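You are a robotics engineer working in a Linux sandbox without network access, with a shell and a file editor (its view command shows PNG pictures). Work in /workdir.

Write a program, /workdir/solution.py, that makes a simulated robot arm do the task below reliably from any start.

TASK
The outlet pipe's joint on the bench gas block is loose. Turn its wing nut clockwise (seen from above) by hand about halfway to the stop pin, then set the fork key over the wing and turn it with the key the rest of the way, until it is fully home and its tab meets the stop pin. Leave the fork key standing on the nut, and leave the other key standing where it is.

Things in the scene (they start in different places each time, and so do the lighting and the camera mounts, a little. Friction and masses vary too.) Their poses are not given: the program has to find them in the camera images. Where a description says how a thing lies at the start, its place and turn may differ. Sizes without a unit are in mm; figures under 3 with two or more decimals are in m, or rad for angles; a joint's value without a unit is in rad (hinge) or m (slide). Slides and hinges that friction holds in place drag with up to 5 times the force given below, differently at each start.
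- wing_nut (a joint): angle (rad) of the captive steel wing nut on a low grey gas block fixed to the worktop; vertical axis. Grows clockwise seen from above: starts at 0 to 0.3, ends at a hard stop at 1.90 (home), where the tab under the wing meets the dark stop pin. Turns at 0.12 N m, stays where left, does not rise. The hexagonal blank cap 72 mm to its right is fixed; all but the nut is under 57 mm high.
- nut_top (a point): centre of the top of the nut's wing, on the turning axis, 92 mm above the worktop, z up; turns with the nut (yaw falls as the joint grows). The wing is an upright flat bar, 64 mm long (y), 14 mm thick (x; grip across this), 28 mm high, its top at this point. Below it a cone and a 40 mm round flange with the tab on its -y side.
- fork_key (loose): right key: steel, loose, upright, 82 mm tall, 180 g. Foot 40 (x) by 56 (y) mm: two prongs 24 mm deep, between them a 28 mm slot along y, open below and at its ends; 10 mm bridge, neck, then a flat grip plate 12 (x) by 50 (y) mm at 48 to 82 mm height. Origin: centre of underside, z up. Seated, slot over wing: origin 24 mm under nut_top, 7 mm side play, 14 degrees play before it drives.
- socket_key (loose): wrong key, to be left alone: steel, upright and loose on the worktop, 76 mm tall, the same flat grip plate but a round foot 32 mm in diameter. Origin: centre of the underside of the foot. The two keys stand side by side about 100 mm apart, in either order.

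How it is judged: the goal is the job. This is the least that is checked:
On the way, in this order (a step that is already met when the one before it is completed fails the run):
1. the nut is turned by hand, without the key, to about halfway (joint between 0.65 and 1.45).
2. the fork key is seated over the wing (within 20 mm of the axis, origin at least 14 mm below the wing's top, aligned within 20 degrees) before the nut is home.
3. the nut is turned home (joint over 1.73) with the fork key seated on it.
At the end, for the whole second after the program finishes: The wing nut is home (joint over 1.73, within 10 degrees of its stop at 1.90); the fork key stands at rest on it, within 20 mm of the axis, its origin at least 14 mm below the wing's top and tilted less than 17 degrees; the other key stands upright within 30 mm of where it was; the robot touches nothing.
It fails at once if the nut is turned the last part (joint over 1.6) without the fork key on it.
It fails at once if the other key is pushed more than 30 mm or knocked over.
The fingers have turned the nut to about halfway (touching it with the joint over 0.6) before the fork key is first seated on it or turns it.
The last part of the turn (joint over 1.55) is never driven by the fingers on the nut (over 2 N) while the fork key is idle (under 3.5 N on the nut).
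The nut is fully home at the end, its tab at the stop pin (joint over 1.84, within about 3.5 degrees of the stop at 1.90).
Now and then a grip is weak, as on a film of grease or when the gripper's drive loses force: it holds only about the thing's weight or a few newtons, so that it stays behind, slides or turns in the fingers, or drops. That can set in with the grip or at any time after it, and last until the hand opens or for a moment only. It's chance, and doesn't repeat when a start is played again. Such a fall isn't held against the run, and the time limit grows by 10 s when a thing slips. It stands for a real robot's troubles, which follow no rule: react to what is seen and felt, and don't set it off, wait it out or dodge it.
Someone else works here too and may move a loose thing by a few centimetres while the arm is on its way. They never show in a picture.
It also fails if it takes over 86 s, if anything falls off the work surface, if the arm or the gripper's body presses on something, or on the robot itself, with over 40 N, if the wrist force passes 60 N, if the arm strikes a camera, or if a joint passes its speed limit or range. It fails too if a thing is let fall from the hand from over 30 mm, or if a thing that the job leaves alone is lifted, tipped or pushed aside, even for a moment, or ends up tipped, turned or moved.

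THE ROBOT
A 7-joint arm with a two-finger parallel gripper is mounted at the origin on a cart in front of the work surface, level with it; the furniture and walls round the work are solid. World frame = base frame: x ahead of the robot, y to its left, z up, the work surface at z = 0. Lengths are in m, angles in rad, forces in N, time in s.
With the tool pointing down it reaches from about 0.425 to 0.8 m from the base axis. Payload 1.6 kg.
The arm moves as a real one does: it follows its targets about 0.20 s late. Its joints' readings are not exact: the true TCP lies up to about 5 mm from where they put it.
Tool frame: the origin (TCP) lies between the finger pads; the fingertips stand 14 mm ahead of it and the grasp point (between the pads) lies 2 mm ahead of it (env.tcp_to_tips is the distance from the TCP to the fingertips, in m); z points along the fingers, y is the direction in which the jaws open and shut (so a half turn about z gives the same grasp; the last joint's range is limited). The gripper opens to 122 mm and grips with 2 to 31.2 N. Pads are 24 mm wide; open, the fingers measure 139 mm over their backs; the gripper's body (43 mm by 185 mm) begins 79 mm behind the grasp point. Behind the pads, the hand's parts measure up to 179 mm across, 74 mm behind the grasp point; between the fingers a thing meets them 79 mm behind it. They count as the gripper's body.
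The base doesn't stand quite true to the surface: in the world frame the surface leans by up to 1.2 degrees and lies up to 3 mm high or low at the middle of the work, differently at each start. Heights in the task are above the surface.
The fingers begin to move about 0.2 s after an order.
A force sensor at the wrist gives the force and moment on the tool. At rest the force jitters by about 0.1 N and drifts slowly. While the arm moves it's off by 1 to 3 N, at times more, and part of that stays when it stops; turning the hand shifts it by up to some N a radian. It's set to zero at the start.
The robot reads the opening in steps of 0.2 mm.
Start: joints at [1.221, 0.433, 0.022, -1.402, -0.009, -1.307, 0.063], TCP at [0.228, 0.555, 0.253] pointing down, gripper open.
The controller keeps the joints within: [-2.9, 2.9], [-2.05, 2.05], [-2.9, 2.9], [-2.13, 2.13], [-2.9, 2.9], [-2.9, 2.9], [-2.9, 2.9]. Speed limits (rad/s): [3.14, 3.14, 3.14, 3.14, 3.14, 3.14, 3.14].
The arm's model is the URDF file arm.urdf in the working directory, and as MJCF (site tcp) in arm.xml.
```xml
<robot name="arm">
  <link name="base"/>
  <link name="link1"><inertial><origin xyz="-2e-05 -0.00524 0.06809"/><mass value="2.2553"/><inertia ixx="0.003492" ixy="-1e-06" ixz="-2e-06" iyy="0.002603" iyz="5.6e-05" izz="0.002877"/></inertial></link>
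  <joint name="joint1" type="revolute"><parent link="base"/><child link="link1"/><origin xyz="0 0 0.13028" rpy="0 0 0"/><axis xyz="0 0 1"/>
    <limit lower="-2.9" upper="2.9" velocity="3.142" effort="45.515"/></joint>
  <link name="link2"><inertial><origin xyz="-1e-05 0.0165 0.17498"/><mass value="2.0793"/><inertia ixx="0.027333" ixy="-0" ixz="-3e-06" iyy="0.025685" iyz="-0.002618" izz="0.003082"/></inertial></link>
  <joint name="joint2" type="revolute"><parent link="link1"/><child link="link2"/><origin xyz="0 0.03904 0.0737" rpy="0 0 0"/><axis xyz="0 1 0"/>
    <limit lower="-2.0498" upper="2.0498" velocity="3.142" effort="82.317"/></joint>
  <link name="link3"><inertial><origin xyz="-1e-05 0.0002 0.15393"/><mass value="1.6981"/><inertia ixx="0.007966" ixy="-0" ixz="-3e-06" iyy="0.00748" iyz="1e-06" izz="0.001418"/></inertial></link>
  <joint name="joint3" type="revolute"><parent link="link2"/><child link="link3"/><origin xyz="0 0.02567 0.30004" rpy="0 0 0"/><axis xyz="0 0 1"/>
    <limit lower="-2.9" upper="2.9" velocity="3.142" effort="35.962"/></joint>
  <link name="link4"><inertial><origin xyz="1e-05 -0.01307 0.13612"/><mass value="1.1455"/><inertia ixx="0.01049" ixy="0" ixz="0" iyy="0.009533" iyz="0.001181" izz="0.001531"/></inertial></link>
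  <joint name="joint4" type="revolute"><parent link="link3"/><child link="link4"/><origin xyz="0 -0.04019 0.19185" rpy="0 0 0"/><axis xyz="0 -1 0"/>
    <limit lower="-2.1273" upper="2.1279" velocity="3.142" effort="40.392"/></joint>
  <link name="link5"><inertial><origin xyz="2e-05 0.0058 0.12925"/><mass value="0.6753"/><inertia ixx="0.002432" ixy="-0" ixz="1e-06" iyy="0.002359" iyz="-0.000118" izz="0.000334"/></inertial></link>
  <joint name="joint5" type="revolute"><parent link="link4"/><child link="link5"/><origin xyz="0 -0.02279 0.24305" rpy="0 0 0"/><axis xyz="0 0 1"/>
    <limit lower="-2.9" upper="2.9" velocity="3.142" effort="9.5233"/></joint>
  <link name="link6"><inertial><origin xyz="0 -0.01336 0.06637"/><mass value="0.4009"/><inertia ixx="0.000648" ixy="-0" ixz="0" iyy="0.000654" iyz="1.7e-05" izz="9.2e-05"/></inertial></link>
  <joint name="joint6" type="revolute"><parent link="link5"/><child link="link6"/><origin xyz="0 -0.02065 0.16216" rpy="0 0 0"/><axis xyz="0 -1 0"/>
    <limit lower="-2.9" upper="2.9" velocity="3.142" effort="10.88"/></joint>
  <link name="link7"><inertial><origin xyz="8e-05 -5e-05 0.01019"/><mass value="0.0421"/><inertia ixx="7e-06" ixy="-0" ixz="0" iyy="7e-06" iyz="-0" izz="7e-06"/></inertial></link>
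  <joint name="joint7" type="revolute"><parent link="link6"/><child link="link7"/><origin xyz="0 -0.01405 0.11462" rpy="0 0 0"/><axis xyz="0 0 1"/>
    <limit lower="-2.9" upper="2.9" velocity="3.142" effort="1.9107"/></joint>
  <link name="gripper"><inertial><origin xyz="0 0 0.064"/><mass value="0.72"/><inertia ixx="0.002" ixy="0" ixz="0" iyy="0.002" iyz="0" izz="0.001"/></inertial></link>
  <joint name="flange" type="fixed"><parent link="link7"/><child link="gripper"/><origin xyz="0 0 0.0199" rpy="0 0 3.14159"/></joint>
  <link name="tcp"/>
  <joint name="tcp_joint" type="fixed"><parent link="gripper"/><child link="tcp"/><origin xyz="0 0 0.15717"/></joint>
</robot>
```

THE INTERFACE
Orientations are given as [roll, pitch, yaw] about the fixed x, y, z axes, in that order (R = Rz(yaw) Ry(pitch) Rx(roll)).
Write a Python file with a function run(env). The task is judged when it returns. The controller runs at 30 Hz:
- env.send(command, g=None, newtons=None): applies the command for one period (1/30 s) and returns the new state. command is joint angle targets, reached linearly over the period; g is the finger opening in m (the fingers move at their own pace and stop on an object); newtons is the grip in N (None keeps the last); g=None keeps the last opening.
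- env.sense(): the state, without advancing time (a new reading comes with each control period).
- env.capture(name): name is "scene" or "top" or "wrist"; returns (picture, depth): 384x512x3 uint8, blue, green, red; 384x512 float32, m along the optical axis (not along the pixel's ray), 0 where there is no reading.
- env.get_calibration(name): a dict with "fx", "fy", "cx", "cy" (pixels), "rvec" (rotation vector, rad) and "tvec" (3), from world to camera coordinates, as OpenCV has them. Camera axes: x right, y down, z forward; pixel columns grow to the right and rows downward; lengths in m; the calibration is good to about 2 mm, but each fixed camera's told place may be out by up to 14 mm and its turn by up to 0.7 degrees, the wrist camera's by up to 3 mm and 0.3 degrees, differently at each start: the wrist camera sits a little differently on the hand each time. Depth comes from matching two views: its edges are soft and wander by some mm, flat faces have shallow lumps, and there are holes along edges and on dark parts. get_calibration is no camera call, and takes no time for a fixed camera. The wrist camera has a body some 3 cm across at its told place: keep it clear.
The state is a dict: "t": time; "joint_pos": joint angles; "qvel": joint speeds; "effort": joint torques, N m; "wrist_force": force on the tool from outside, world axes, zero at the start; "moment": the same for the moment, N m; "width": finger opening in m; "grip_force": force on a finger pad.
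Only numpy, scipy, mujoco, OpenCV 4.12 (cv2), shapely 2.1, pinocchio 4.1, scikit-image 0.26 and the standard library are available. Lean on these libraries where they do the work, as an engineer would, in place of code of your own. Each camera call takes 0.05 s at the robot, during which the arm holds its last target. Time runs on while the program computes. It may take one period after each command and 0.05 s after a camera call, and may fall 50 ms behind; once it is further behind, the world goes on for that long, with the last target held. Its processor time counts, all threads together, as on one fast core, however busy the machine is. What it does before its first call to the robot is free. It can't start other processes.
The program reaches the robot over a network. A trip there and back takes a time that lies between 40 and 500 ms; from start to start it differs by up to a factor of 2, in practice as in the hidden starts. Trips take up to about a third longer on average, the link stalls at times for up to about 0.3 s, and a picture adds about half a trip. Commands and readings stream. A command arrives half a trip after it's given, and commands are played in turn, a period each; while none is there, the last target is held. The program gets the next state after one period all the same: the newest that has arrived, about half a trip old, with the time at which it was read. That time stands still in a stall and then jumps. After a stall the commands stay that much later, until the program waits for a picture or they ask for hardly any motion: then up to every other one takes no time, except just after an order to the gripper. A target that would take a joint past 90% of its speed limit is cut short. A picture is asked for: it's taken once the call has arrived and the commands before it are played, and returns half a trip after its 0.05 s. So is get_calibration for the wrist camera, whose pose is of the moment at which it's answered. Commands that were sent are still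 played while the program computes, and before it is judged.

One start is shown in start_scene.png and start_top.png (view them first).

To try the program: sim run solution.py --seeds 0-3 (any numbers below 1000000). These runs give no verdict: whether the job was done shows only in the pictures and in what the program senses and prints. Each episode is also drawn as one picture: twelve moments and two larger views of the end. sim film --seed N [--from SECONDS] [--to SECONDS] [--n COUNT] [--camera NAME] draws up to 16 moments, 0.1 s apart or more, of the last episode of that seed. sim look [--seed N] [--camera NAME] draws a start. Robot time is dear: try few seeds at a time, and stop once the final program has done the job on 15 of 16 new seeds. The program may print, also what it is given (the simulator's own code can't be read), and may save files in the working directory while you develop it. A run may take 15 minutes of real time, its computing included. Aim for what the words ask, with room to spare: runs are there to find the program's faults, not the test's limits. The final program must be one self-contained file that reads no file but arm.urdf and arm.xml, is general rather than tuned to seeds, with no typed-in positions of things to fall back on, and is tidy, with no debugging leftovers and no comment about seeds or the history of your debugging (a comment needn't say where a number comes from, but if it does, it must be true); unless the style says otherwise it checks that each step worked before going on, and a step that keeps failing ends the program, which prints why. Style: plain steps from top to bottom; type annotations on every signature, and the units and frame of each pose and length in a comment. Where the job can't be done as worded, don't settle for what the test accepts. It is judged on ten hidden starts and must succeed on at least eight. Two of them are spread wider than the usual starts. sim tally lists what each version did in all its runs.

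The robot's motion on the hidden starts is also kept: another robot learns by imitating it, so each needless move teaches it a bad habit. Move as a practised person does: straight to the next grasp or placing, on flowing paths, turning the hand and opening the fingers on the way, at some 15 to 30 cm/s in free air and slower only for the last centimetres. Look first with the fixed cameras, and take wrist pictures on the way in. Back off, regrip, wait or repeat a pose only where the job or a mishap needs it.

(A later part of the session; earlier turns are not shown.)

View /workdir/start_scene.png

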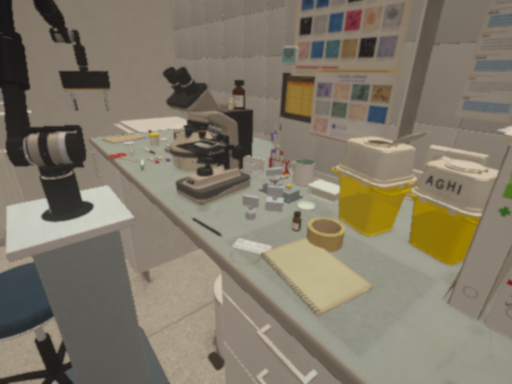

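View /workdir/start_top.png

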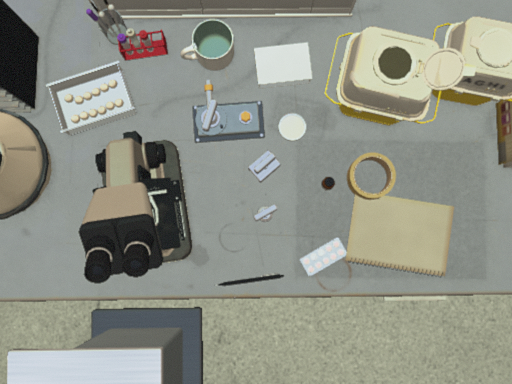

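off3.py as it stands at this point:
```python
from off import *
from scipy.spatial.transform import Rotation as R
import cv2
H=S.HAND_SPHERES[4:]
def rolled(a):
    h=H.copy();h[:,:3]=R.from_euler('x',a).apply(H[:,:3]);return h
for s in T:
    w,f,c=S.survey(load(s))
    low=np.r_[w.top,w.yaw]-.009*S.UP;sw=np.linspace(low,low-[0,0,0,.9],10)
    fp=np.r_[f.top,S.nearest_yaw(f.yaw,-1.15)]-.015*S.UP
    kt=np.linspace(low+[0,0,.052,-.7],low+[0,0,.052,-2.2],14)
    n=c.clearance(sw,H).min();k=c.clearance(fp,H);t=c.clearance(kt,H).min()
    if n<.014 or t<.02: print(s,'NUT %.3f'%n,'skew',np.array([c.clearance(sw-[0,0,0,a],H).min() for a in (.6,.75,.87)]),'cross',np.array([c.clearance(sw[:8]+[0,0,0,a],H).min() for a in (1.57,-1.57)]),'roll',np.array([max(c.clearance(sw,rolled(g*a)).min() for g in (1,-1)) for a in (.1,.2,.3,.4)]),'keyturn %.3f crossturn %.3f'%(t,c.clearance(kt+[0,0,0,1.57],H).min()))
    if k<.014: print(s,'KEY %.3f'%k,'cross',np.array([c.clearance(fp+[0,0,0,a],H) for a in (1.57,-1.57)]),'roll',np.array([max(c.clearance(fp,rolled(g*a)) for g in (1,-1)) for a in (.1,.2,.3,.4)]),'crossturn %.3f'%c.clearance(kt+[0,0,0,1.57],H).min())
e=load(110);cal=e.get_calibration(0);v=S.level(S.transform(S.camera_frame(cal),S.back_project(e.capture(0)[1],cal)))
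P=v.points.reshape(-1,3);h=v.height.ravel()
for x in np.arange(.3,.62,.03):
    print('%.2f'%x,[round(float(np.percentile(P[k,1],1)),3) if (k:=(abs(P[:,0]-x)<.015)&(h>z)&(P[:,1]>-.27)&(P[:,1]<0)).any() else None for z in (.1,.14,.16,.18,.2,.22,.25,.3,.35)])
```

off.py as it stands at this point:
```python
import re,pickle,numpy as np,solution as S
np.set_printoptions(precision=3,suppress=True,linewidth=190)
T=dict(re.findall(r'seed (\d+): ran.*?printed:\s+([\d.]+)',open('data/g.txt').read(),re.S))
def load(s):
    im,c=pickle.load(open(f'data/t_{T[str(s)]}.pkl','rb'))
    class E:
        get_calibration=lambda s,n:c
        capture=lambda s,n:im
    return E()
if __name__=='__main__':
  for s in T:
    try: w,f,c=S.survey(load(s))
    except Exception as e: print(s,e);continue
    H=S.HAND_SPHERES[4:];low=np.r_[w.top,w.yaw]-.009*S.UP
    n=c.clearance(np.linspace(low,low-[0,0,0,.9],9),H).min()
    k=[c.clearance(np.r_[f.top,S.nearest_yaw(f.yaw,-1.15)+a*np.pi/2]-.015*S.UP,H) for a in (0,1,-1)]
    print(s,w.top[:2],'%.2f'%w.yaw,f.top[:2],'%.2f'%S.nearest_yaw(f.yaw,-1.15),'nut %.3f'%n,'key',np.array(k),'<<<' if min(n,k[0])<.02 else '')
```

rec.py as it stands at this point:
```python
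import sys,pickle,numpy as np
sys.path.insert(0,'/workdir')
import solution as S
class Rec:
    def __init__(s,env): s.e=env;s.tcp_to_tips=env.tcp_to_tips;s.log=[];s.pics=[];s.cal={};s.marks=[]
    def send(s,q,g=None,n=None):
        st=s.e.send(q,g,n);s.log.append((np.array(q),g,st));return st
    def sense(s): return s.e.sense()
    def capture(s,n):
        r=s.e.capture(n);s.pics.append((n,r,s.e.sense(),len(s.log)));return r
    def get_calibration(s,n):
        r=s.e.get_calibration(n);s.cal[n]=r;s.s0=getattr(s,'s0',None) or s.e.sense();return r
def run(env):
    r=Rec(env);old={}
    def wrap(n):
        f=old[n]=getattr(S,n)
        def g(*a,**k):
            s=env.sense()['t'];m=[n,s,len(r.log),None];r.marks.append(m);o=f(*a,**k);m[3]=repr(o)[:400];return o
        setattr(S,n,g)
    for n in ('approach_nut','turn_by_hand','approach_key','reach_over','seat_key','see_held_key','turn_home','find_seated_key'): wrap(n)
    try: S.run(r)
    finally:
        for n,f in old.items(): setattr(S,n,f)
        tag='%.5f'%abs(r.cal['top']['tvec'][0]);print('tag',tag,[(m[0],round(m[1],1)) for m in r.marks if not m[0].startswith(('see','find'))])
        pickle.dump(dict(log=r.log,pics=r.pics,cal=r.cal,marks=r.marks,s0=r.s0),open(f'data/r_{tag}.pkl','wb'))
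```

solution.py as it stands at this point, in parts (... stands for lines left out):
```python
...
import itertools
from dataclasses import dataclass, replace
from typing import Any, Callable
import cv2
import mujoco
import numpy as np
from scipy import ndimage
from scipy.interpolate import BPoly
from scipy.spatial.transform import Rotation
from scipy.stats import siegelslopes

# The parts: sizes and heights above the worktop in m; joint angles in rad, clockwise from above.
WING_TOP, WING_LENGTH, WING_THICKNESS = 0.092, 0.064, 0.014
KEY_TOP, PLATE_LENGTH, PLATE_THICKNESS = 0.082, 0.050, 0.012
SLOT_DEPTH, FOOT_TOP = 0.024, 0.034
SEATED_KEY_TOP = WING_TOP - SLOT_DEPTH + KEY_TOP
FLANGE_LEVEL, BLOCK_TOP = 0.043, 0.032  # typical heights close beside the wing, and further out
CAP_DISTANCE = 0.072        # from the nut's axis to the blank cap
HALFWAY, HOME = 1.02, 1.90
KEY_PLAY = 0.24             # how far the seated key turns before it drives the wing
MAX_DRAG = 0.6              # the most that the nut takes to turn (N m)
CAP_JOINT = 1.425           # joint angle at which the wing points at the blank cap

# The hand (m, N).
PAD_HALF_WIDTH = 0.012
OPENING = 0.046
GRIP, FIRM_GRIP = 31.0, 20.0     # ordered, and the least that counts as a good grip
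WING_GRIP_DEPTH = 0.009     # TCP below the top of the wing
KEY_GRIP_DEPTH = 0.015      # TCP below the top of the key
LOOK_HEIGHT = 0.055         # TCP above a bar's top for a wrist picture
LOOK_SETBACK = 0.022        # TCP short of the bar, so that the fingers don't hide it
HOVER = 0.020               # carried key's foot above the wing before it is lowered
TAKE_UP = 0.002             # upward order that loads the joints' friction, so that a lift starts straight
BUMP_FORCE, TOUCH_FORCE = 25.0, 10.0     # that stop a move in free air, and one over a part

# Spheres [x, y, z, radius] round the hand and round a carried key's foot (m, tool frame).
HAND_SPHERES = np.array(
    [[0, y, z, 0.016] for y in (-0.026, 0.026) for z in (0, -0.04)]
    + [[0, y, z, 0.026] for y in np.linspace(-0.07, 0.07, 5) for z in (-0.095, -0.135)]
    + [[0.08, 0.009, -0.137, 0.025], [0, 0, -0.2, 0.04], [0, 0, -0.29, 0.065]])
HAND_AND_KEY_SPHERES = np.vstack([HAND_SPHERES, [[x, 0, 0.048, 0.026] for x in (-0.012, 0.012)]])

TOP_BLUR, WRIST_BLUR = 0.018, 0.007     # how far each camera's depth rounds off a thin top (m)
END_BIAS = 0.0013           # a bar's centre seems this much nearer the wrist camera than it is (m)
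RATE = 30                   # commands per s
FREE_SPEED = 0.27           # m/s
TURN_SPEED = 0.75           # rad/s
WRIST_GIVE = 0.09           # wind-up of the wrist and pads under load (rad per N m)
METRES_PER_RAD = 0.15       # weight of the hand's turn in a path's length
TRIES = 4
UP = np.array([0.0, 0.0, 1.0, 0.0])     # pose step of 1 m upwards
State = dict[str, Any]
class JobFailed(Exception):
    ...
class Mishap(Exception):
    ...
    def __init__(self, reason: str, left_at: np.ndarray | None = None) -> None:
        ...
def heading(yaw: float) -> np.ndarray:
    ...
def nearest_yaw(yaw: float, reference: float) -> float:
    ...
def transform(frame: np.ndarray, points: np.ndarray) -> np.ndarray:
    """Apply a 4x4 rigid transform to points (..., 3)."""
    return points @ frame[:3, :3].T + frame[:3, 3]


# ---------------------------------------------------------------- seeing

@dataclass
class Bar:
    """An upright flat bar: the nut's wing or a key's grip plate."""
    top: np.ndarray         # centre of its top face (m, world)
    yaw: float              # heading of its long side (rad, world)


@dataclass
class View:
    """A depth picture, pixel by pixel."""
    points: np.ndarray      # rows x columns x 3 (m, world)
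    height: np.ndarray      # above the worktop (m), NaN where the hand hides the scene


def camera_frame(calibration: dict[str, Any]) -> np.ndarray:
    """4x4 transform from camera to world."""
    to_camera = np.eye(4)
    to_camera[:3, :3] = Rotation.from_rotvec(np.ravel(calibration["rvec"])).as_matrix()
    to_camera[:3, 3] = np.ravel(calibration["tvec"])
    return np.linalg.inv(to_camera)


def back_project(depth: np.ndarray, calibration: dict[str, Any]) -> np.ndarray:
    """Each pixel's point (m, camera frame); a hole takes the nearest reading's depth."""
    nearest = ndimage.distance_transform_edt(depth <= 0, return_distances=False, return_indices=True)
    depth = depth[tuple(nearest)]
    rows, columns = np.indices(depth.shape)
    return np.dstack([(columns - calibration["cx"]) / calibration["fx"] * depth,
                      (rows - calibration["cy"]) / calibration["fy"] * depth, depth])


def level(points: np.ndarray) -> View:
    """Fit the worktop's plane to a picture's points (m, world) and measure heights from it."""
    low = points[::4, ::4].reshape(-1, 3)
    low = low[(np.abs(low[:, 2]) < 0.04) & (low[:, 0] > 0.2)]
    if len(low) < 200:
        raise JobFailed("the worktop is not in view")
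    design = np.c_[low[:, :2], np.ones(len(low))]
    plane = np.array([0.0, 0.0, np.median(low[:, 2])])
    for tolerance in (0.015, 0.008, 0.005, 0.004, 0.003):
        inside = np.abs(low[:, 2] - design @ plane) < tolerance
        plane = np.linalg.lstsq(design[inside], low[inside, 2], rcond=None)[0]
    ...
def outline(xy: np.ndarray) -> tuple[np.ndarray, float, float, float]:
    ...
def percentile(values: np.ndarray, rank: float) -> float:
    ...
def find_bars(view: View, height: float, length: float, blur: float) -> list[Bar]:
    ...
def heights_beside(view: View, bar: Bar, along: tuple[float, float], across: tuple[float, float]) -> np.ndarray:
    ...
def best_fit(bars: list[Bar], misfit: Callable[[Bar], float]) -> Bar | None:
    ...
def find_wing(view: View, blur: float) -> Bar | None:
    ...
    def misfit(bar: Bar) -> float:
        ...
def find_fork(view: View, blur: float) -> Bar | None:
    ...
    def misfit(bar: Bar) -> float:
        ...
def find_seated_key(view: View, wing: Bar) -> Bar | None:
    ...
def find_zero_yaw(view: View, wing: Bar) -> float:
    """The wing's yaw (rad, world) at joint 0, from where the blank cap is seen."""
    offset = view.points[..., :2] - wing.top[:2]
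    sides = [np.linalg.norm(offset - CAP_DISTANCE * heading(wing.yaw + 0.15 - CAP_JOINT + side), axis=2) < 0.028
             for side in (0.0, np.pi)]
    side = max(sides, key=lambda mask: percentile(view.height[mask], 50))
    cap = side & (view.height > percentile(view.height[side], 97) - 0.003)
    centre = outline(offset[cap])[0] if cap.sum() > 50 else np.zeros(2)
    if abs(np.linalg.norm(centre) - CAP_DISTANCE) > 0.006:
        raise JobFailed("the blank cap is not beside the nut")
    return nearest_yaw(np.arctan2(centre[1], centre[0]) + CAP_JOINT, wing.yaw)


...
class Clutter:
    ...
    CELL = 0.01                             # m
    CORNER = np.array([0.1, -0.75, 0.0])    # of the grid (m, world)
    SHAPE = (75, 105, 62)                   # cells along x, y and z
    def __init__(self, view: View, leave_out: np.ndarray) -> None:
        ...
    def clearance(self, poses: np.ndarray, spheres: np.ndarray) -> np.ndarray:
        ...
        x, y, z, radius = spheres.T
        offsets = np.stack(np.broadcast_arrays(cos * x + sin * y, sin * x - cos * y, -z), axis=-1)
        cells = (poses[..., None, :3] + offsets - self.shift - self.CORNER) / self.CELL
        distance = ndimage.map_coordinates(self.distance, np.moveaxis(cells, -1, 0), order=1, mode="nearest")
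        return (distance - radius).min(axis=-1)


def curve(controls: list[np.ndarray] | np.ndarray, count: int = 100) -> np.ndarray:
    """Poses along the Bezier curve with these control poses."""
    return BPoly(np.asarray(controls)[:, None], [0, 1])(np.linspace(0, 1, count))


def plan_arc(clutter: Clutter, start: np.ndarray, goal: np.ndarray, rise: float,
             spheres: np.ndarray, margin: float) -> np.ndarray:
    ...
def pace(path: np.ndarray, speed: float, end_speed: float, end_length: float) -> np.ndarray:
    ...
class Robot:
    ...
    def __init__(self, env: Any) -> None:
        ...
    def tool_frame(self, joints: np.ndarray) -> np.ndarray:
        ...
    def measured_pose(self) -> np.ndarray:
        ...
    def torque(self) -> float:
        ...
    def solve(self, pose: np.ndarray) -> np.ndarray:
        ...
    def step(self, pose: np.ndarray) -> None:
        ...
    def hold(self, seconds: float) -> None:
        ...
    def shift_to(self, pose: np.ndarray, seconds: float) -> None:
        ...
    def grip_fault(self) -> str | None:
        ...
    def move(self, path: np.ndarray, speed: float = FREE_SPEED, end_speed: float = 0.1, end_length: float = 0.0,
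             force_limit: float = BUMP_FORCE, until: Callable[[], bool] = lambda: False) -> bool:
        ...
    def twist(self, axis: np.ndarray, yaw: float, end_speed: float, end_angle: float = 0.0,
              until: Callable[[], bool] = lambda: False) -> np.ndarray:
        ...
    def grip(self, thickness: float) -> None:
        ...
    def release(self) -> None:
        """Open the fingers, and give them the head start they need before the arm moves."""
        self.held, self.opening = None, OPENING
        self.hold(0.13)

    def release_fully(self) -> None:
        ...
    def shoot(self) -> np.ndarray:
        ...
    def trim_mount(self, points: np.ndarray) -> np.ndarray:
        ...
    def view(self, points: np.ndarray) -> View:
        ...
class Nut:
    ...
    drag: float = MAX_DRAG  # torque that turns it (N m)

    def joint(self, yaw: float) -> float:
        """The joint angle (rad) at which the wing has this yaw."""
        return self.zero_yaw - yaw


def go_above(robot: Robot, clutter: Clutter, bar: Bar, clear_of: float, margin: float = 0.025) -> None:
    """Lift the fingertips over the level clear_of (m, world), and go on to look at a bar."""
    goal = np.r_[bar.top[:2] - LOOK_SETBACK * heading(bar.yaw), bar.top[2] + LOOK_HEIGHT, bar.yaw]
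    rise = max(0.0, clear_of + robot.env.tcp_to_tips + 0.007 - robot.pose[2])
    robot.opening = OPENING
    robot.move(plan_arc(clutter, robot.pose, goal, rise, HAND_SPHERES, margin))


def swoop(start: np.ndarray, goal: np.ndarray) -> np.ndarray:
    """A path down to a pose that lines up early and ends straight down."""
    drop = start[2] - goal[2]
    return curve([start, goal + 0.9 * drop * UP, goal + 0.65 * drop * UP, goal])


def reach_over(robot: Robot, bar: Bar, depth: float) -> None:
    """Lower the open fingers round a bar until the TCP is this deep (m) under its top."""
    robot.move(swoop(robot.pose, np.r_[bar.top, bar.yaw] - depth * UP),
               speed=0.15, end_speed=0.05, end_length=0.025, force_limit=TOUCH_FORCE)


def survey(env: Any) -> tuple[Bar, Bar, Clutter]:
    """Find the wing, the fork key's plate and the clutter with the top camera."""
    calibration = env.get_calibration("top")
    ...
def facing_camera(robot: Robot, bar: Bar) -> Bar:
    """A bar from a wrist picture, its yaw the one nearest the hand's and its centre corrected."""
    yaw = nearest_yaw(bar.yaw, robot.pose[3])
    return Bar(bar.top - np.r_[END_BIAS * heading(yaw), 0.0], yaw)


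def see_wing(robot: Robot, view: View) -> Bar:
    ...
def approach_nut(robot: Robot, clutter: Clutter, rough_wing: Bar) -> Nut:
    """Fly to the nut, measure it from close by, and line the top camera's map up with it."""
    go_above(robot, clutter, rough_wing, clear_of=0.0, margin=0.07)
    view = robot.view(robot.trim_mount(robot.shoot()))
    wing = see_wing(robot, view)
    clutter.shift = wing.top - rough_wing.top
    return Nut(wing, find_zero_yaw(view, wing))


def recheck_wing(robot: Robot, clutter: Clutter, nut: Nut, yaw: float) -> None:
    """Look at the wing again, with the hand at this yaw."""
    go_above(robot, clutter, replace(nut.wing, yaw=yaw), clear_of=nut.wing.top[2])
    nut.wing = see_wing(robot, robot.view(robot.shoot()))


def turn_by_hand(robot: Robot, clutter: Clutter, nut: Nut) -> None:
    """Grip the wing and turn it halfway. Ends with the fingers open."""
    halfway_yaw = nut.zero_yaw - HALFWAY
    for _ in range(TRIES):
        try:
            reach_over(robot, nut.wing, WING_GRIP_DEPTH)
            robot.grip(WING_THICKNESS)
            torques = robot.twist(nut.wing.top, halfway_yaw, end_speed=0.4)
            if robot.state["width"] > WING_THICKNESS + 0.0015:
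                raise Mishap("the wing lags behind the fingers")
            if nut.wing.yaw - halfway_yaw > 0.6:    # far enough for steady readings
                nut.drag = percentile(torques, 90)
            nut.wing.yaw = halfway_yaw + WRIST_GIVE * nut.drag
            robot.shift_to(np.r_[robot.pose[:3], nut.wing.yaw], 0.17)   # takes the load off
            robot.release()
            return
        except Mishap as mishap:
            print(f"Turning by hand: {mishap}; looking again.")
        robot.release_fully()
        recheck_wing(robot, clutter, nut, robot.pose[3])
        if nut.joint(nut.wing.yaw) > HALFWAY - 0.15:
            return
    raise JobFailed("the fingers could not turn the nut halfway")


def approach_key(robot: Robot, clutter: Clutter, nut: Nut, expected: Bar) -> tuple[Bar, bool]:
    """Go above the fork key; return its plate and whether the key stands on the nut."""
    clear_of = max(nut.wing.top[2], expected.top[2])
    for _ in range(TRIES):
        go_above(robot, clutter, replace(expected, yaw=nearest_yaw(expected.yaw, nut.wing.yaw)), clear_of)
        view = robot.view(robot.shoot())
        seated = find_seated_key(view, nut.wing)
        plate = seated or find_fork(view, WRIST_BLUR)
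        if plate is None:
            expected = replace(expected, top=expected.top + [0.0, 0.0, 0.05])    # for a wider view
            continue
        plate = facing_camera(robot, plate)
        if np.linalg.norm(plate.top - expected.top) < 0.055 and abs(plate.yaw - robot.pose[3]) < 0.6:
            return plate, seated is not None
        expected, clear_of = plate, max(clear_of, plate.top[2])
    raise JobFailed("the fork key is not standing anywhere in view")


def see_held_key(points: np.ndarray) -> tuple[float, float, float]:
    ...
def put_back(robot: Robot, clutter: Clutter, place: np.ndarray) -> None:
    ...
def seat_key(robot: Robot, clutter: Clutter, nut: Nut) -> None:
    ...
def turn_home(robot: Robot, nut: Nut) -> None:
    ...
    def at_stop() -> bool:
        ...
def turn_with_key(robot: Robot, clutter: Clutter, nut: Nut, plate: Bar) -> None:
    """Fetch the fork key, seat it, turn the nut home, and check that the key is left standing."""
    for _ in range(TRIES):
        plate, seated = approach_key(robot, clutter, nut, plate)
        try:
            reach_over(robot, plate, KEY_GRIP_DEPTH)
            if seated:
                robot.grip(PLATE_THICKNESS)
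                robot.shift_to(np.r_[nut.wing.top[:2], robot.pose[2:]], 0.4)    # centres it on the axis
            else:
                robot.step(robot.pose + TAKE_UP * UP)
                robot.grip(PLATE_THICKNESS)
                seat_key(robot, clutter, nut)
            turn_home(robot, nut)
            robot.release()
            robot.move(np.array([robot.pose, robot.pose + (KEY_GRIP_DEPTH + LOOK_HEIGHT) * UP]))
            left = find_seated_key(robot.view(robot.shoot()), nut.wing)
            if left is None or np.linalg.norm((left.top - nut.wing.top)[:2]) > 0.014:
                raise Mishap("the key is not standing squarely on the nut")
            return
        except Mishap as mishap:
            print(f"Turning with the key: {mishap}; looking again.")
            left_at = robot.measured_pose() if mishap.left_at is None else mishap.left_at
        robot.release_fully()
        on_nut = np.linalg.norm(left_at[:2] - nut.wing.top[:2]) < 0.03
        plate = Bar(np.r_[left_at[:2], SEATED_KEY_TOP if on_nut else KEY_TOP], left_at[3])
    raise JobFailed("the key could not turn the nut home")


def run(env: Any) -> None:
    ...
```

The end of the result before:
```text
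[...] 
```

```bash
cd /workdir && sim look --seed 132 --camera top; sim look --seed 132 --camera scene; python off3.py; ls pics | tail -20
```

View /workdir/start_scene.png

```text
picture: /workdir/pics/look_38.png
picture: /workdir/pics/look_39.png
103 NUT 0.012 skew [0.023 0.013 0.006] cross [-0.006 -0.006] roll [0.02  0.029 0.038 0.048] keyturn 0.022 crossturn 0.024
107 NUT -0.006 skew [0.019 0.026 0.021] cross [-0.009 -0.009] roll [-0.003  0.001  0.007  0.016] keyturn 0.019 crossturn 0.011
110 KEY -0.015 cross [-0.006  0.036] roll [-0.004  0.007  0.018  0.027] crossturn 0.077
114 KEY 0.014 cross [0.032 0.018] roll [0.02  0.027 0.036 0.031] crossturn 0.085
118 KEY 0.013 cross [-0.009 -0.009] roll [0.018 0.024 0.03  0.024] crossturn 0.073
127 KEY -0.020 cross [ 0.016 -0.01 ] roll [-0.012 -0.001  0.01   0.021] crossturn 0.076
132 NUT -0.014 skew [0.025 0.019 0.013] cross [-0.001 -0.001] roll [-0.007  0.004  0.013  0.024] keyturn 0.014 crossturn 0.010
133 KEY 0.009 cross [0.002 0.067] roll [0.018 0.028 0.023 0.014] crossturn 0.067
141 NUT 0.028 skew [0.024 0.015 0.009] cross [-0.009 -0.009] roll [0.029 0.031 0.036 0.039] keyturn 0.018 crossturn 0.018
148 NUT 0.009 skew [0.025 0.015 0.008] cross [-0.003 -0.003] roll [0.02  0.03  0.042 0.052] keyturn 0.020 crossturn 0.023
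152 KEY -0.025 cross [-0.017  0.018] roll [-0.018 -0.016 -0.008  0.002] crossturn 0.058
165 NUT 0.013 skew [0.04  0.031 0.025] cross [0.011 0.011] roll [0.023 0.034 0.045 0.056] keyturn 0.029 crossturn 0.029
166 KEY 0.009 cross [-0.017 -0.017] roll [0.017 0.024 0.029 0.03 ] crossturn 0.045
167 NUT 0.004 skew [0.028 0.021 0.016] cross [-0.006 -0.005] roll [0.01  0.017 0.025 0.034] keyturn 0.021 crossturn 0.016
169 NUT -0.018 skew [0.005 0.015 0.022] cross [0.002 0.002] roll [-0.008  0.002  0.013  0.025] keyturn 0.013 crossturn 0.005
172 NUT 0.010 skew [0.011 0.015 0.019] cross [0.015 0.015] roll [0.011 0.009 0.007 0.008] keyturn 0.022 crossturn 0.022
175 KEY 0.001 cross [0.005 0.046] roll [0.009 0.018 0.029 0.032] crossturn 0.058
0.30 [-0.204, -0.204, -0.204, -0.204, -0.204, -0.204, -0.204, -0.204, -0.197]
0.33 [-0.216, -0.215, -0.213, -0.205, -0.205, -0.205, -0.205, -0.205, -0.202]
0.36 [-0.224, -0.224, -0.219, -0.202, -0.201, -0.201, -0.201, -0.201, -0.201]
0.39 [-0.22, -0.22, -0.209, -0.197, -0.197, -0.197, -0.197, -0.197, -0.197]
0.42 [-0.218, -0.218, -0.217, -0.216, -0.184, -0.184, -0.184, -0.184, None]
0.45 [-0.216, -0.216, -0.215, -0.213, -0.166, -0.163, -0.163, None, None]
0.48 [-0.178, -0.175, -0.171, -0.153, -0.153, -0.153, -0.153, None, None]
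0.51 [-0.185, -0.184, -0.172, -0.149, -0.149, -0.148, -0.147, None, None]
0.54 [-0.166, -0.168, -0.137, -0.137, None, None, None, None, None]
0.57 [-0.117, None, None, None, None, None, None, None, None]
0.60 [None, None, None, None, None, None, None, None, None]
look_8.png
look_9.png
part_0_19.png
part_10_29.png
part_11_30.png
part_12_31.png
part_13_32.png
part_14_33.png
part_15_34.png
part_16_24.png
part_17_24.png
part_1_20.png
part_2_21.png
part_3_22.png
part_4_23.png
part_5_24.png
part_6_25.png
part_7_26.png
part_8_27.png
part_9_28.png
```

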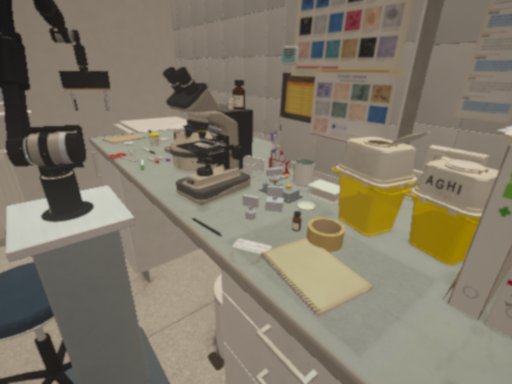

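View /workdir/pics/look_38.png

```bash
cd /workdir && python off.py | awk '{print}' | head -90; cat arm.xml | tail -20
```

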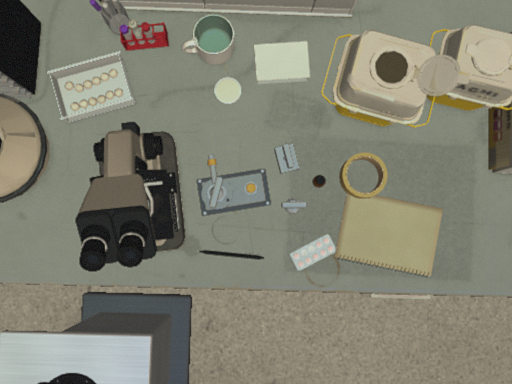

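```text
100 [ 0.573 -0.373] -0.49 [ 0.4   -0.378] -2.30 nut 0.053 key [0.07 0.06 0.06] 
101 [ 0.579 -0.287] -0.07 [ 0.463 -0.465] -1.44 nut 0.034 key [0.079 0.08  0.091] 
102 [ 0.636 -0.291] -0.42 [ 0.485 -0.383] -2.62 nut 0.053 key [0.064 0.093 0.075] 
103 [ 0.546 -0.247] -0.19 [ 0.459 -0.379] -1.19 nut 0.012 key [0.066 0.087 0.087] <<<
104 [ 0.614 -0.29 ] -0.56 [ 0.468 -0.296] -1.09 nut 0.056 key [ 0.05  -0.012 -0.012] 
105 [ 0.616 -0.294] -0.19 [ 0.502 -0.348] -0.72 nut 0.062 key [0.058 0.073 0.073] 
106 [ 0.561 -0.319] -0.15 [ 0.432 -0.291] -1.47 nut 0.044 key [ 0.026 -0.026 -0.026] 
107 [ 0.494 -0.289] -0.05 [ 0.498 -0.475] -1.60 nut -0.006 key [0.056 0.05  0.081] <<<
108 [ 0.579 -0.422] -0.26 [ 0.318 -0.332] -2.04 nut 0.023 key [0.061 0.023 0.023] 
109 [ 0.527 -0.421] -0.26 [ 0.4  -0.31] -1.20 nut 0.052 key [ 0.021 -0.022 -0.022] 
110 [ 0.507 -0.39 ] -0.21 [ 0.411 -0.296] 0.33 nut 0.052 key [-0.015 -0.006  0.036] <<<
111 [ 0.602 -0.337] -0.10 [ 0.479 -0.444] -2.26 nut 0.053 key [0.075 0.077 0.078] 
112 [ 0.535 -0.336] -0.57 [ 0.364 -0.37 ] -0.06 nut 0.062 key [0.065 0.063 0.078] 
113 [ 0.571 -0.289] -0.22 [ 0.428 -0.346] 0.38 nut 0.036 key [0.035 0.04  0.071] 
114 [ 0.498 -0.407] -0.04 [ 0.378 -0.331] -2.63 nut 0.062 key [0.014 0.032 0.018] <<<
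115 [ 0.523 -0.389] 0.01 [ 0.437 -0.488] -2.15 nut 0.052 key [0.088 0.06  0.06 ] 
116 [ 0.526 -0.37 ] -0.08 [ 0.313 -0.337] -0.57 nut 0.062 key [0.045 0.053 0.085] 
117 [ 0.564 -0.408] -0.46 [ 0.381 -0.433] -2.19 nut 0.028 key [0.078 0.083 0.083] 
118 [ 0.548 -0.377] -0.31 [ 0.445 -0.291] -2.05 nut 0.062 key [ 0.013 -0.009 -0.009] <<<
119 [ 0.549 -0.299] -0.60 [ 0.43 -0.39] -0.02 nut 0.052 key [0.071 0.076 0.078] 
120 [ 0.504 -0.317] -0.10 [ 0.328 -0.411] -2.26 nut 0.016 key [0.07  0.097 0.097] <<<
121 [ 0.55 -0.36] -0.18 [ 0.353 -0.364] -1.18 nut 0.053 key [0.061 0.052 0.052] 
122 [ 0.515 -0.297] -0.29 [ 0.309 -0.294] -1.36 nut 0.018 key [0.024 0.003 0.003] <<<
123 [ 0.571 -0.368] -0.33 [ 0.436 -0.466] -0.68 nut 0.061 key [0.087 0.09  0.09 ] 
124 [ 0.552 -0.376] -0.03 [ 0.388 -0.357] -1.71 nut 0.062 key [0.069 0.041 0.041] 
125 [ 0.552 -0.285] -0.47 [ 0.436 -0.369] 0.38 nut 0.042 key [0.055 0.05  0.074] 
126 [ 0.562 -0.391] -0.07 [ 0.356 -0.332] -1.81 nut 0.049 key [0.068 0.013 0.013] 
127 [ 0.469 -0.373] -0.06 [ 0.526 -0.258] -2.37 nut 0.062 key [-0.02   0.016 -0.01 ] <<<
128 [ 0.532 -0.397] -0.33 [ 0.295 -0.3  ] 0.01 nut 0.055 key [0.02  0.008 0.041] 
129 [ 0.532 -0.303] -0.02 [ 0.466 -0.456] -1.14 nut 0.030 key [0.078 0.074 0.074] 
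130 [ 0.613 -0.276] -0.21 [ 0.494 -0.422] -1.97 nut 0.052 key [0.068 0.064 0.081] 
131 [ 0.588 -0.293] -0.33 [ 0.361 -0.369] -1.46 nut 0.053 key [0.074 0.054 0.054] 
132 [ 0.462 -0.297] -0.32 [ 0.54  -0.444] 0.08 nut -0.014 key [0.062 0.068 0.068] <<<
133 [ 0.53  -0.401] -0.23 [ 0.463 -0.312] 0.26 nut 0.053 key [0.009 0.002 0.067] <<<
134 [ 0.499 -0.43 ] -0.14 [ 0.348 -0.43 ] -1.76 nut 0.062 key [0.067 0.095 0.095] 
135 [ 0.594 -0.34 ] -0.18 [ 0.351 -0.396] -1.10 nut 0.062 key [0.087 0.068 0.068] 
136 [ 0.585 -0.374] -0.29 [ 0.455 -0.475] -2.07 nut 0.054 key [0.085 0.084 0.085] 
137 [ 0.589 -0.309] -0.19 [ 0.437 -0.312] -0.82 nut 0.053 key [0.035 0.02  0.02 ] 
138 [ 0.572 -0.281] 0.03 [ 0.481 -0.447] -2.04 nut 0.020 key [0.075 0.07  0.08 ] 
139 [ 0.519 -0.333] -0.61 [ 0.386 -0.316] -1.56 nut 0.054 key [ 0.033 -0.008 -0.008] 
140 [ 0.581 -0.27 ] -0.31 [ 0.416 -0.426] 0.37 nut 0.045 key [0.067 0.08  0.08 ] 
141 [ 0.475 -0.315] -0.63 [ 0.524 -0.474] -2.43 nut 0.028 key [0.025 0.025 0.079] 
142 [ 0.523 -0.357] -0.03 [ 0.345 -0.332] -1.63 nut 0.062 key [0.067 0.027 0.027] 
143 [ 0.525 -0.399] -0.15 [ 0.356 -0.408] -1.98 nut 0.062 key [0.088 0.06  0.06 ] 
144 [ 0.596 -0.29 ] -0.47 [ 0.49 -0.37] -1.63 nut 0.052 key [0.083 0.07  0.07 ] 
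145 [ 0.507 -0.385] -0.46 [ 0.354 -0.311] -2.33 nut 0.062 key [0.045 0.025 0.025] 
146 [ 0.621 -0.304] -0.23 [ 0.473 -0.432] -1.61 nut 0.053 key [0.096 0.064 0.064] 
147 [ 0.52  -0.349] -0.10 [ 0.385 -0.428] -2.46 nut 0.052 key [0.078 0.065 0.065] 
148 [ 0.543 -0.286] -0.14 [ 0.53 -0.47] 0.40 nut 0.009 key [0.033 0.067 0.042] <<<
149 [ 0.469 -0.356] -0.23 [ 0.326 -0.323] -1.22 nut 0.043 key [0.043 0.025 0.025] 
150 [ 0.57  -0.408] -0.47 [ 0.532 -0.276] -1.09 nut 0.031 key [ 0.045 -0.007 -0.007] 
151 [ 0.572 -0.378] -0.17 [ 0.476 -0.296] -2.04 nut 0.048 key [0.025 0.019 0.019] 
152 [ 0.542 -0.39 ] -0.38 [ 0.433 -0.274] 0.38 nut 0.051 key [-0.025 -0.017  0.018] <<<
153 [ 0.619 -0.3  ] -0.20 [ 0.521 -0.322] 0.32 nut 0.052 key [0.031 0.027 0.037] 
154 [ 0.539 -0.317] -0.31 [ 0.437 -0.348] -1.76 nut 0.053 key [0.052 0.043 0.043] 
155 [ 0.576 -0.298] -0.09 [ 0.436 -0.46 ] -2.08 nut 0.036 key [0.077 0.097 0.097] 
156 [ 0.469 -0.389] -0.56 [ 0.337 -0.407] -2.26 nut 0.062 key [0.091 0.077 0.077] 
157 [ 0.542 -0.359] -0.54 [ 0.308 -0.333] -1.05 nut 0.062 key [0.032 0.044 0.044] 
158 [ 0.571 -0.341] -0.18 [ 0.465 -0.351] -0.43 nut 0.062 key [0.041 0.054 0.06 ] 
159 [ 0.607 -0.31 ] -0.27 [ 0.481 -0.36 ] 0.22 nut 0.056 key [0.047 0.044 0.064] 
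160 [ 0.58  -0.278] -0.21 [ 0.404 -0.436] 0.17 nut 0.042 key [0.075 0.078 0.078] 
161 [ 0.547 -0.386] -0.46 [ 0.406 -0.39 ] -1.06 nut 0.052 key [0.071 0.072 0.072] 
162 [ 0.471 -0.338] -0.26 [ 0.362 -0.363] -1.57 nut 0.040 key [0.052 0.048 0.048] 
163 [ 0.559 -0.303] 0.07 [ 0.395 -0.447] -1.32 nut 0.031 key [0.105 0.093 0.093] 
164 [ 0.536 -0.343] -0.42 [ 0.39 -0.39] -2.59 nut 0.062 key [0.072 0.069 0.066] 
165 [ 0.552 -0.288] -0.09 [ 0.445 -0.38 ] -1.58 nut 0.013 key [0.066 0.055 0.055] <<<
166 [ 0.559 -0.289] -0.39 [ 0.447 -0.288] -2.00 nut 0.040 key [ 0.009 -0.017 -0.017] <<<
167 [ 0.476 -0.302] -0.39 [ 0.387 -0.454] -2.25 nut 0.004 key [0.078 0.087 0.087] <<<
168 [ 0.6   -0.321] 0.06 [ 0.451 -0.453] 0.39 nut 0.056 key [0.065 0.087 0.087] 
169 [ 0.44  -0.287] -0.13 [ 0.514 -0.484] -1.05 nut -0.018 key [0.039 0.034 0.034] <<<
170 [ 0.561 -0.336] 0.01 [ 0.479 -0.394] -1.24 nut 0.052 key [0.045 0.072 0.072] 
171 [ 0.62  -0.262] -0.33 [ 0.49  -0.391] -2.54 nut 0.062 key [0.065 0.091 0.076] 
172 [ 0.583 -0.411] -0.41 [ 0.512 -0.271] -1.32 nut 0.010 key [ 0.046 -0.011 -0.011] <<<
173 [ 0.571 -0.286] -0.20 [ 0.471 -0.445] -0.60 nut 0.034 key [0.073 0.076 0.076] 
174 [ 0.591 -0.306] -0.34 [ 0.477 -0.398] -0.80 nut 0.052 key [0.066 0.085 0.085] 
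175 [ 0.516 -0.366] -0.60 [ 0.352 -0.321] 0.10 nut 0.062 key [0.001 0.005 0.046] <<<
176 [ 0.616 -0.297] -0.07 [ 0.459 -0.33 ] -1.24 nut 0.053 key [0.067 0.018 0.018] 
177 [ 0.61 -0.29] -0.17 [ 0.494 -0.41 ] -1.27 nut 0.052 key [0.081 0.08  0.08 ] 
178 [ 0.595 -0.282] -0.23 [ 0.496 -0.326] -2.42 nut 0.052 key [0.029 0.049 0.026] 
179 [ 0.619 -0.317] -0.40 [ 0.472 -0.423] -1.38 nut 0.062 key [0.091 0.07  0.07 ] 
              <inertial pos="2e-05 0.0058 0.12925" mass="0.6753" fullinertia="0.002432 0.002359 0.000334 -0 1e-06 -0.000118"/>
              <body name="link6" pos="0 -0.02065 0.16216" euler="0 0 0">
                <joint name="joint6" axis="0 -1 0" range="-2.9 2.9" armature="0.0193"/>
                <inertial pos="0 -0.01336 0.06637" mass="0.4009" fullinertia="0.000648 0.000654 9.2e-05 -0 0 1.7e-05"/>
                <body name="link7" pos="0 -0.01405 0.11462" euler="0 0 0">
                  <joint name="joint7" axis="0 0 1" range="-2.9 2.9" armature="0.00217"/>
                  <inertial pos="8e-05 -5e-05 0.01019" mass="0.0421" fullinertia="7e-06 7e-06 7e-06 -0 0 -0"/>
                  <body name="gripper" pos="0 0 0.0199" euler="0 0 3.14159">
                    <inertial pos="0 0 0.064" mass="0.72" diaginertia="0.002 0.002 0.001"/>
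                    <site name="tcp" pos="0 0 0.15717"/>
                  </body>
                </body>
              </body>
            </body>
          </body>
        </body>
      </body>
    </body>
  </worldbody>
</mujoco>
```

```bash
cd /workdir && cat > off3.py <<'E'
from off import *
H=S.HAND_SPHERES[4:]
rng=np.random.default_rng(0);R=[];W=[]
for s in T:
    w,f,c=S.survey(load(s));ref=w.yaw-.85
    def room(top,yaw,d,sb=.022): 
        p=np.r_[top,yaw];return c.clearance(np.array([p-d*S.UP,p+.055*S.UP-np.r_[sb*S.heading(yaw),0,0]]),H)
    for k in range(12):
        a=rng.uniform(0,6.3);top=f.top+(k>0)*np.r_[.025*S.heading(a),0];y=f.yaw if k==0 else rng.uniform(0,3.14)
        g=lambda sk:max(room(top,S.nearest_yaw(y+x,ref),.015)[0] for x in sk)
        g2=lambda sk,sb:max(room(top,S.nearest_yaw(y+x,ref),.015,sb).min() for x in sk)
        K=[0,.35,-.35,.7,-.7]
        R.append([g([0]),g(K),g([0,1.57]),g(K+[1.57]),g2(K,.022),g2(K,0)])
        if k==0 and R[-1][0]<.015: print(s,'KEY',np.array(R[-1]))
    r=[c.clearance(np.linspace(np.r_[w.top,w.yaw-x],np.r_[w.top,w.yaw-max(.9,x)],6)-.009*S.UP,H).min() for x in (0,.3,.6,.85)]
    if r[0]<.018: print(s,'NUT',np.array(r),'look',np.array([room(w.top,w.yaw-x,0)[1] for x in (0,.3,.6,.85)]))
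R=np.array(R)
for t in (-.005,0,.005,.01): print(t,(R<t).mean(0))
E
python off3.py
```

```text
103 NUT [0.012 0.027 0.044 0.053] look [0.022 0.031 0.044 0.058]
107 NUT [-0.006  0.009  0.019  0.031] look [0.012 0.026 0.034 0.041]
110 KEY [-0.015  0.006  0.036  0.036  0.006  0.006]
114 KEY [0.014 0.057 0.032 0.057 0.04  0.057]
118 KEY [0.013 0.037 0.013 0.037 0.036 0.037]
120 NUT [0.016 0.035 0.05  0.061] look [0.035 0.044 0.06  0.067]
127 KEY [-0.02   0.015  0.016  0.016  0.015  0.015]
132 NUT [-0.014  0.004  0.025  0.034] look [0.015 0.025 0.034 0.04 ]
133 KEY [0.009 0.027 0.067 0.067 0.027 0.027]
148 NUT [0.009 0.023 0.04  0.057] look [0.028 0.029 0.043 0.057]
152 KEY [-0.025 -0.01   0.018  0.018 -0.01  -0.01 ]
165 NUT [0.013 0.029 0.048 0.062] look [0.04  0.042 0.055 0.071]
166 KEY [0.009 0.033 0.009 0.033 0.032 0.033]
167 NUT [0.004 0.024 0.042 0.049] look [0.027 0.037 0.046 0.053]
169 NUT [-0.018 -0.012  0.005  0.022] look [0.005 0.014 0.026 0.032]
172 NUT [0.01  0.01  0.011 0.018] look [0.058 0.05  0.048 0.053]
175 KEY [0.001 0.039 0.046 0.046 0.021 0.039]
-0.005 [0.052 0.009 0.008 0.    0.009 0.009]
0 [0.073 0.011 0.016 0.001 0.014 0.011]
0.005 [0.096 0.023 0.031 0.008 0.025 0.023]
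0.01 [0.117 0.036 0.043 0.016 0.04  0.036]
```

```bash
cd /workdir && cp solution.py /tmp/v_before_skew.py && python - <<'E'
s=open('solution.py').read()
def rep(a,b):
    global s
    assert s.count(a)==1,(s.count(a),a)
    s=s.replace(a,b)
rep("CAP_DISTANCE = 0.072        # from the nut's axis to the blank cap\n","CAP_DISTANCE = 0.072        # from the nut's axis to the blank cap\n")
rep("TAKE_UP = 0.002 ","TAKE_UP = 0.004 ")
rep("""BUMP_FORCE, TOUCH_FORCE = 25.0""","""ROOM = 0.015                # wanted between the hand's body and the clutter at a grasp
BUMP_FORCE, TOUCH_FORCE = 25.0""")
rep("""HAND_SPHERES = np.array(
    [[0, y, z, 0.016] for y in (-0.026, 0.026) for z in (0, -0.04)]
    + [[0, y, z, 0.026] for y in np.linspace(-0.07, 0.07, 5) for z in (-0.095, -0.135)]
    + [[0.08, 0.009, -0.137, 0.025], [0, 0, -0.2, 0.04], [0, 0, -0.29, 0.065]])
""","""BODY_SPHERES = np.array([[0, y, z, 0.026] for y in np.linspace(-0.07, 0.07, 5) for z in (-0.095, -0.135)]
                        + [[0.08, 0.009, -0.137, 0.025], [0, 0, -0.2, 0.04], [0, 0, -0.29, 0.065]])
HAND_SPHERES = np.vstack([BODY_SPHERES, [[0, y, z, 0.016] for y in (-0.026, 0.026) for z in (0, -0.04)]])
""")
rep("""    sides = [np.linalg.norm(offset - CAP_DISTANCE * heading(wing.yaw + 0.15 - CAP_JOINT + side), axis=2) < 0.028
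             for side in (0.0, np.pi)]
    side = max(sides, key=lambda mask: percentile(view.height[mask], 50))
    cap = side & (view.height > percentile(view.height[side], 97) - 0.003)
    centre = outline(offset[cap])[0] if cap.sum() > 50 else np.zeros(2)
    if abs(np.linalg.norm(centre) - CAP_DISTANCE) > 0.006:
        raise JobFailed("the blank cap is not beside the nut")
    return nearest_yaw(np.arctan2(centre[1], centre[0]) + CAP_JOINT, wing.yaw)
""","""    for side in (0.0, np.pi):
        zone = np.linalg.norm(offset - CAP_DISTANCE * heading(wing.yaw + 0.15 - CAP_JOINT + side), axis=2) < 0.028
        top = percentile(view.height[zone], 97)
        cap = zone & (view.height > top - 0.003)
        centre = outline(offset[cap])[0] if cap.sum() > 50 else np.zeros(2)
        if top > BLOCK_TOP and abs(np.linalg.norm(centre) - CAP_DISTANCE) < 0.006:
            return nearest_yaw(np.arctan2(centre[1], centre[0]) + CAP_JOINT, wing.yaw)
    raise JobFailed("the blank cap is not beside the nut")
""")
rep('''def curve(controls''','''@dataclass
class Grasp:
    """How the hand takes a bar. Where it must come in askew, the closing fingers turn the bar square."""
    pose: np.ndarray        # with the TCP at the centre of the bar's top
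    opening: float          # of the fingers on the way in (m)
    room: float             # between the hand's body and the clutter (m)


def grasp_options(clutter: Clutter, bar: Bar, depth: float, skews: np.ndarray, near_yaw: float) -> list[Grasp]:
    """Grasps at this depth (m), turned by these skews (rad) from square, each facing as near to near_yaw as it can."""
    poses = np.array([np.r_[bar.top, nearest_yaw(bar.yaw + skew, near_yaw)] for skew in skews])
    rooms = clutter.clearance(poses - depth * UP, BODY_SPHERES)
    return [Grasp(pose, OPENING + 0.03 * abs(skew), room) for pose, skew, room in zip(poses, skews, rooms)]


def wing_grasp(clutter: Clutter, wing: Bar, end_yaw: float) -> Grasp:
    """The squarest grasp of the wing from which the hand has room to turn on to end_yaw."""
    skews = np.linspace(0.0, np.clip(end_yaw - wing.yaw, -0.85, 0.0), 6)
    options = grasp_options(clutter, wing, WING_GRIP_DEPTH, skews, wing.yaw)
    rooms = [min(ROOM, *(later.room for later in options[index:])) for index in range(len(options))]
    return options[int(np.argmax(rooms))]


def key_grasp(clutter: Clutter, plate: Bar, near_yaw: float, loose: bool) -> Grasp:
    """The squarest grasp of the key that leaves the hand room; askew only if the key is free to turn."""
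    skews = np.array([0.0, 0.25, -0.25, 0.5, -0.5, 0.7, -0.7] if loose else [0.0])
    return max(grasp_options(clutter, plate, KEY_GRIP_DEPTH, skews, near_yaw), key=lambda grasp: min(ROOM, grasp.room))


def curve(controls''')
rep('''        return self.zero_yaw - yaw

''','''        return self.zero_yaw - yaw

    def carries(self, place: np.ndarray) -> bool:
        """Whether a key at this place (m, world) is on the nut."""
        return bool(np.linalg.norm(place[:2] - self.wing.top[:2]) < 0.03)

''')
rep('''def go_above(robot: Robot, clutter: Clutter, bar: Bar, clear_of: float, margin: float = 0.025) -> None:
    """Lift the fingertips over the level clear_of (m, world), and go on to look at a bar."""
    goal = np.r_[bar.top[:2] - LOOK_SETBACK * heading(bar.yaw), bar.top[2] + LOOK_HEIGHT, bar.yaw]
    rise = max(0.0, clear_of + robot.env.tcp_to_tips + 0.007 - robot.pose[2])
    robot.opening = OPENING
''','''def go_above(robot: Robot, clutter: Clutter, grasp: Grasp, clear_of: float, margin: float = 0.025) -> None:
    """Lift the fingertips over the level clear_of (m, world), and go on to look down on a grasp."""
    goal = grasp.pose + np.r_[-LOOK_SETBACK * heading(grasp.pose[3]), LOOK_HEIGHT, 0.0]
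    rise = max(0.0, clear_of + robot.env.tcp_to_tips + 0.007 - robot.pose[2])
    robot.opening = max(grasp.opening, robot.opening) if rise else grasp.opening
''')
rep('''def reach_over(robot: Robot, bar: Bar, depth: float) -> None:
    """Lower the open fingers round a bar until the TCP is this deep (m) under its top."""
    robot.move(swoop(robot.pose, np.r_[bar.top, bar.yaw] - depth * UP),
''','''def reach_over(robot: Robot, grasp: Grasp, depth: float) -> None:
    """Lower the open fingers round a bar until the TCP is this deep (m) under its top."""
    if grasp.room < -0.006:     # more than the map may be out
        raise JobFailed("the things round the part leave no room for the hand")
    robot.opening = grasp.opening
    robot.move(swoop(robot.pose, grasp.pose - depth * UP),
''')
rep('''    yaw = nearest_yaw(bar.yaw, robot.pose[3])
    return Bar(bar.top - np.r_[END_BIAS * heading(yaw), 0.0], yaw)''','''    yaw = nearest_yaw(bar.yaw, robot.pose[3])
    return Bar(bar.top - np.r_[END_BIAS * heading(robot.pose[3]), 0.0], yaw)''')
rep("go_above(robot, clutter, rough_wing, clear_of=0.0, margin=0.07)","go_above(robot, clutter, wing_grasp(clutter, rough_wing, rough_wing.yaw - HALFWAY), clear_of=0.0, margin=0.07)")
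rep("go_above(robot, clutter, replace(nut.wing, yaw=yaw), clear_of=nut.wing.top[2])","go_above(robot, clutter, wing_grasp(clutter, replace(nut.wing, yaw=yaw), yaw), clear_of=nut.wing.top[2])")
rep('''            reach_over(robot, nut.wing, WING_GRIP_DEPTH)
''','''            grasp = wing_grasp(clutter, nut.wing, halfway_yaw)
            reach_over(robot, grasp, WING_GRIP_DEPTH)
''')
rep("if nut.wing.yaw - halfway_yaw > 0.6: ","if grasp.pose[3] - halfway_yaw > 0.6: ")
rep('''expected: Bar) -> tuple[Bar, bool]:
    """Go above the fork key; return its plate and whether the key stands on the nut."""''','''expected: Bar) -> Grasp:
    """Go above the fork key, find it from close by, and return how to take it."""''')
rep('''        go_above(robot, clutter, replace(expected, yaw=nearest_yaw(expected.yaw, nut.wing.yaw)), clear_of)
        view = robot.view(robot.shoot())
        seated = find_seated_key(view, nut.wing)
        plate = seated or find_fork(view, WRIST_BLUR)
''','''        go_above(robot, clutter, key_grasp(clutter, expected, nut.wing.yaw, not nut.carries(expected.top)), clear_of)
        view = robot.view(robot.shoot())
        plate = find_seated_key(view, nut.wing) or find_fork(view, WRIST_BLUR)
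''')
rep('''        if np.linalg.norm(plate.top - expected.top) < 0.055 and abs(plate.yaw - robot.pose[3]) < 0.6:
            return plate, seated is not None
''','''        grasp = key_grasp(clutter, plate, robot.pose[3], not nut.carries(plate.top))
        if np.linalg.norm(plate.top - expected.top) < 0.055 and abs(grasp.pose[3] - robot.pose[3]) < 0.6:
            return grasp
''')
rep('''        plate, seated = approach_key(robot, clutter, nut, plate)
        try:
            reach_over(robot, plate, KEY_GRIP_DEPTH)
            if seated:
''','''        grasp = approach_key(robot, clutter, nut, plate)
        try:
            reach_over(robot, grasp, KEY_GRIP_DEPTH)
            if nut.carries(grasp.pose):
''')
rep('''        on_nut = np.linalg.norm(left_at[:2] - nut.wing.top[:2]) < 0.03
        plate = Bar(np.r_[left_at[:2], SEATED_KEY_TOP if on_nut else KEY_TOP], left_at[3])''','''        plate = Bar(np.r_[left_at[:2], SEATED_KEY_TOP if nut.carries(left_at) else KEY_TOP], left_at[3])''')
rep("self.held, self.opening = None, OPENING","self.held, self.opening = None, max(OPENING, self.opening)")
open('solution.py','w').write(s)
E
sim run rec.py --seeds 132,127,107,110 2>&1 | tail -40
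```

```text
seed 132: ran (29.02 s, 0.11 s of it while the program computed)
  peaks (forces smoothed over 0.04 s; joint_speed as a share of its limit): {'wrist_N': 4.18, 'joint_speed': 0.89}
  printed:
    Turning by hand: poor grip (22.1 mm, 25 N); looking again.
    Turning by hand: poor grip (22.1 mm, 25 N); looking again.
    Turning by hand: poor grip (21.9 mm, 25 N); looking again.
    Turning by hand: poor grip (18.1 mm, 27 N); looking again.
    Stopped: the fingers could not turn the nut halfway.
    tag 0.40139 [('approach_nut', 0.6), ('turn_by_hand', 6.7), ('reach_over', 6.7), ('reach_over', 11.9), ('reach_over', 17.1), ('reach_over', 22.3)]
seed 127: ran (25.36 s, 0.12 s of it while the program computed)
  peaks (forces smoothed over 0.04 s; joint_speed as a share of its limit): {'wrist_N': 5.74, 'joint_speed': 0.44}
  printed:
    Stop felt at joint 1.91 rad.
    Done: the nut is home and the fork key stands on it.
    tag 0.34305 [('approach_nut', 0.7), ('turn_by_hand', 6.8), ('reach_over', 6.8), ('approach_key', 10.9), ('reach_over', 13.0), ('seat_key', 15.3), ('turn_home', 19.1)]
seed 107: ran (29.58 s, 0.17 s of it while the program computed)
  peaks (forces smoothed over 0.04 s; joint_speed as a share of its limit): {'wrist_N': 5.61, 'joint_speed': 0.92}
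  printed:
    Turning by hand: poor grip (25.7 mm, 23 N); looking again.
    Turning by hand: poor grip (26.3 mm, 24 N); looking again.
    Turning by hand: poor grip (26.5 mm, 24 N); looking again.
    Turning by hand: poor grip (26.5 mm, 24 N); looking again.
    Stopped: the fingers could not turn the nut halfway.
    tag 0.35883 [('approach_nut', 0.7), ('turn_by_hand', 6.9), ('reach_over', 6.9), ('reach_over', 12.2), ('reach_over', 17.5), ('reach_over', 22.8)]
seed 110: ran (24.98 s, 0.12 s of it while the program computed)
  peaks (forces smoothed over 0.04 s; joint_speed as a share of its limit): {'wrist_N': 6.27, 'joint_speed': 0.43}
  printed:
    Stop felt at joint 1.92 rad.
    Done: the nut is home and the fork key stands on it.
    tag 0.38147 [('approach_nut', 0.7), ('turn_by_hand', 6.5), ('reach_over', 6.5), ('approach_key', 10.6), ('reach_over', 12.7), ('seat_key', 14.9), ('turn_home', 18.7)]
seed 107 drawn, picture: /workdir/pics/film_163_107.png
seed 110 drawn, picture: /workdir/pics/film_163_110.png
seed 127 drawn, picture: /workdir/pics/film_163_127.png
seed 132 drawn, picture: /workdir/pics/film_163_132.png
4 run
```

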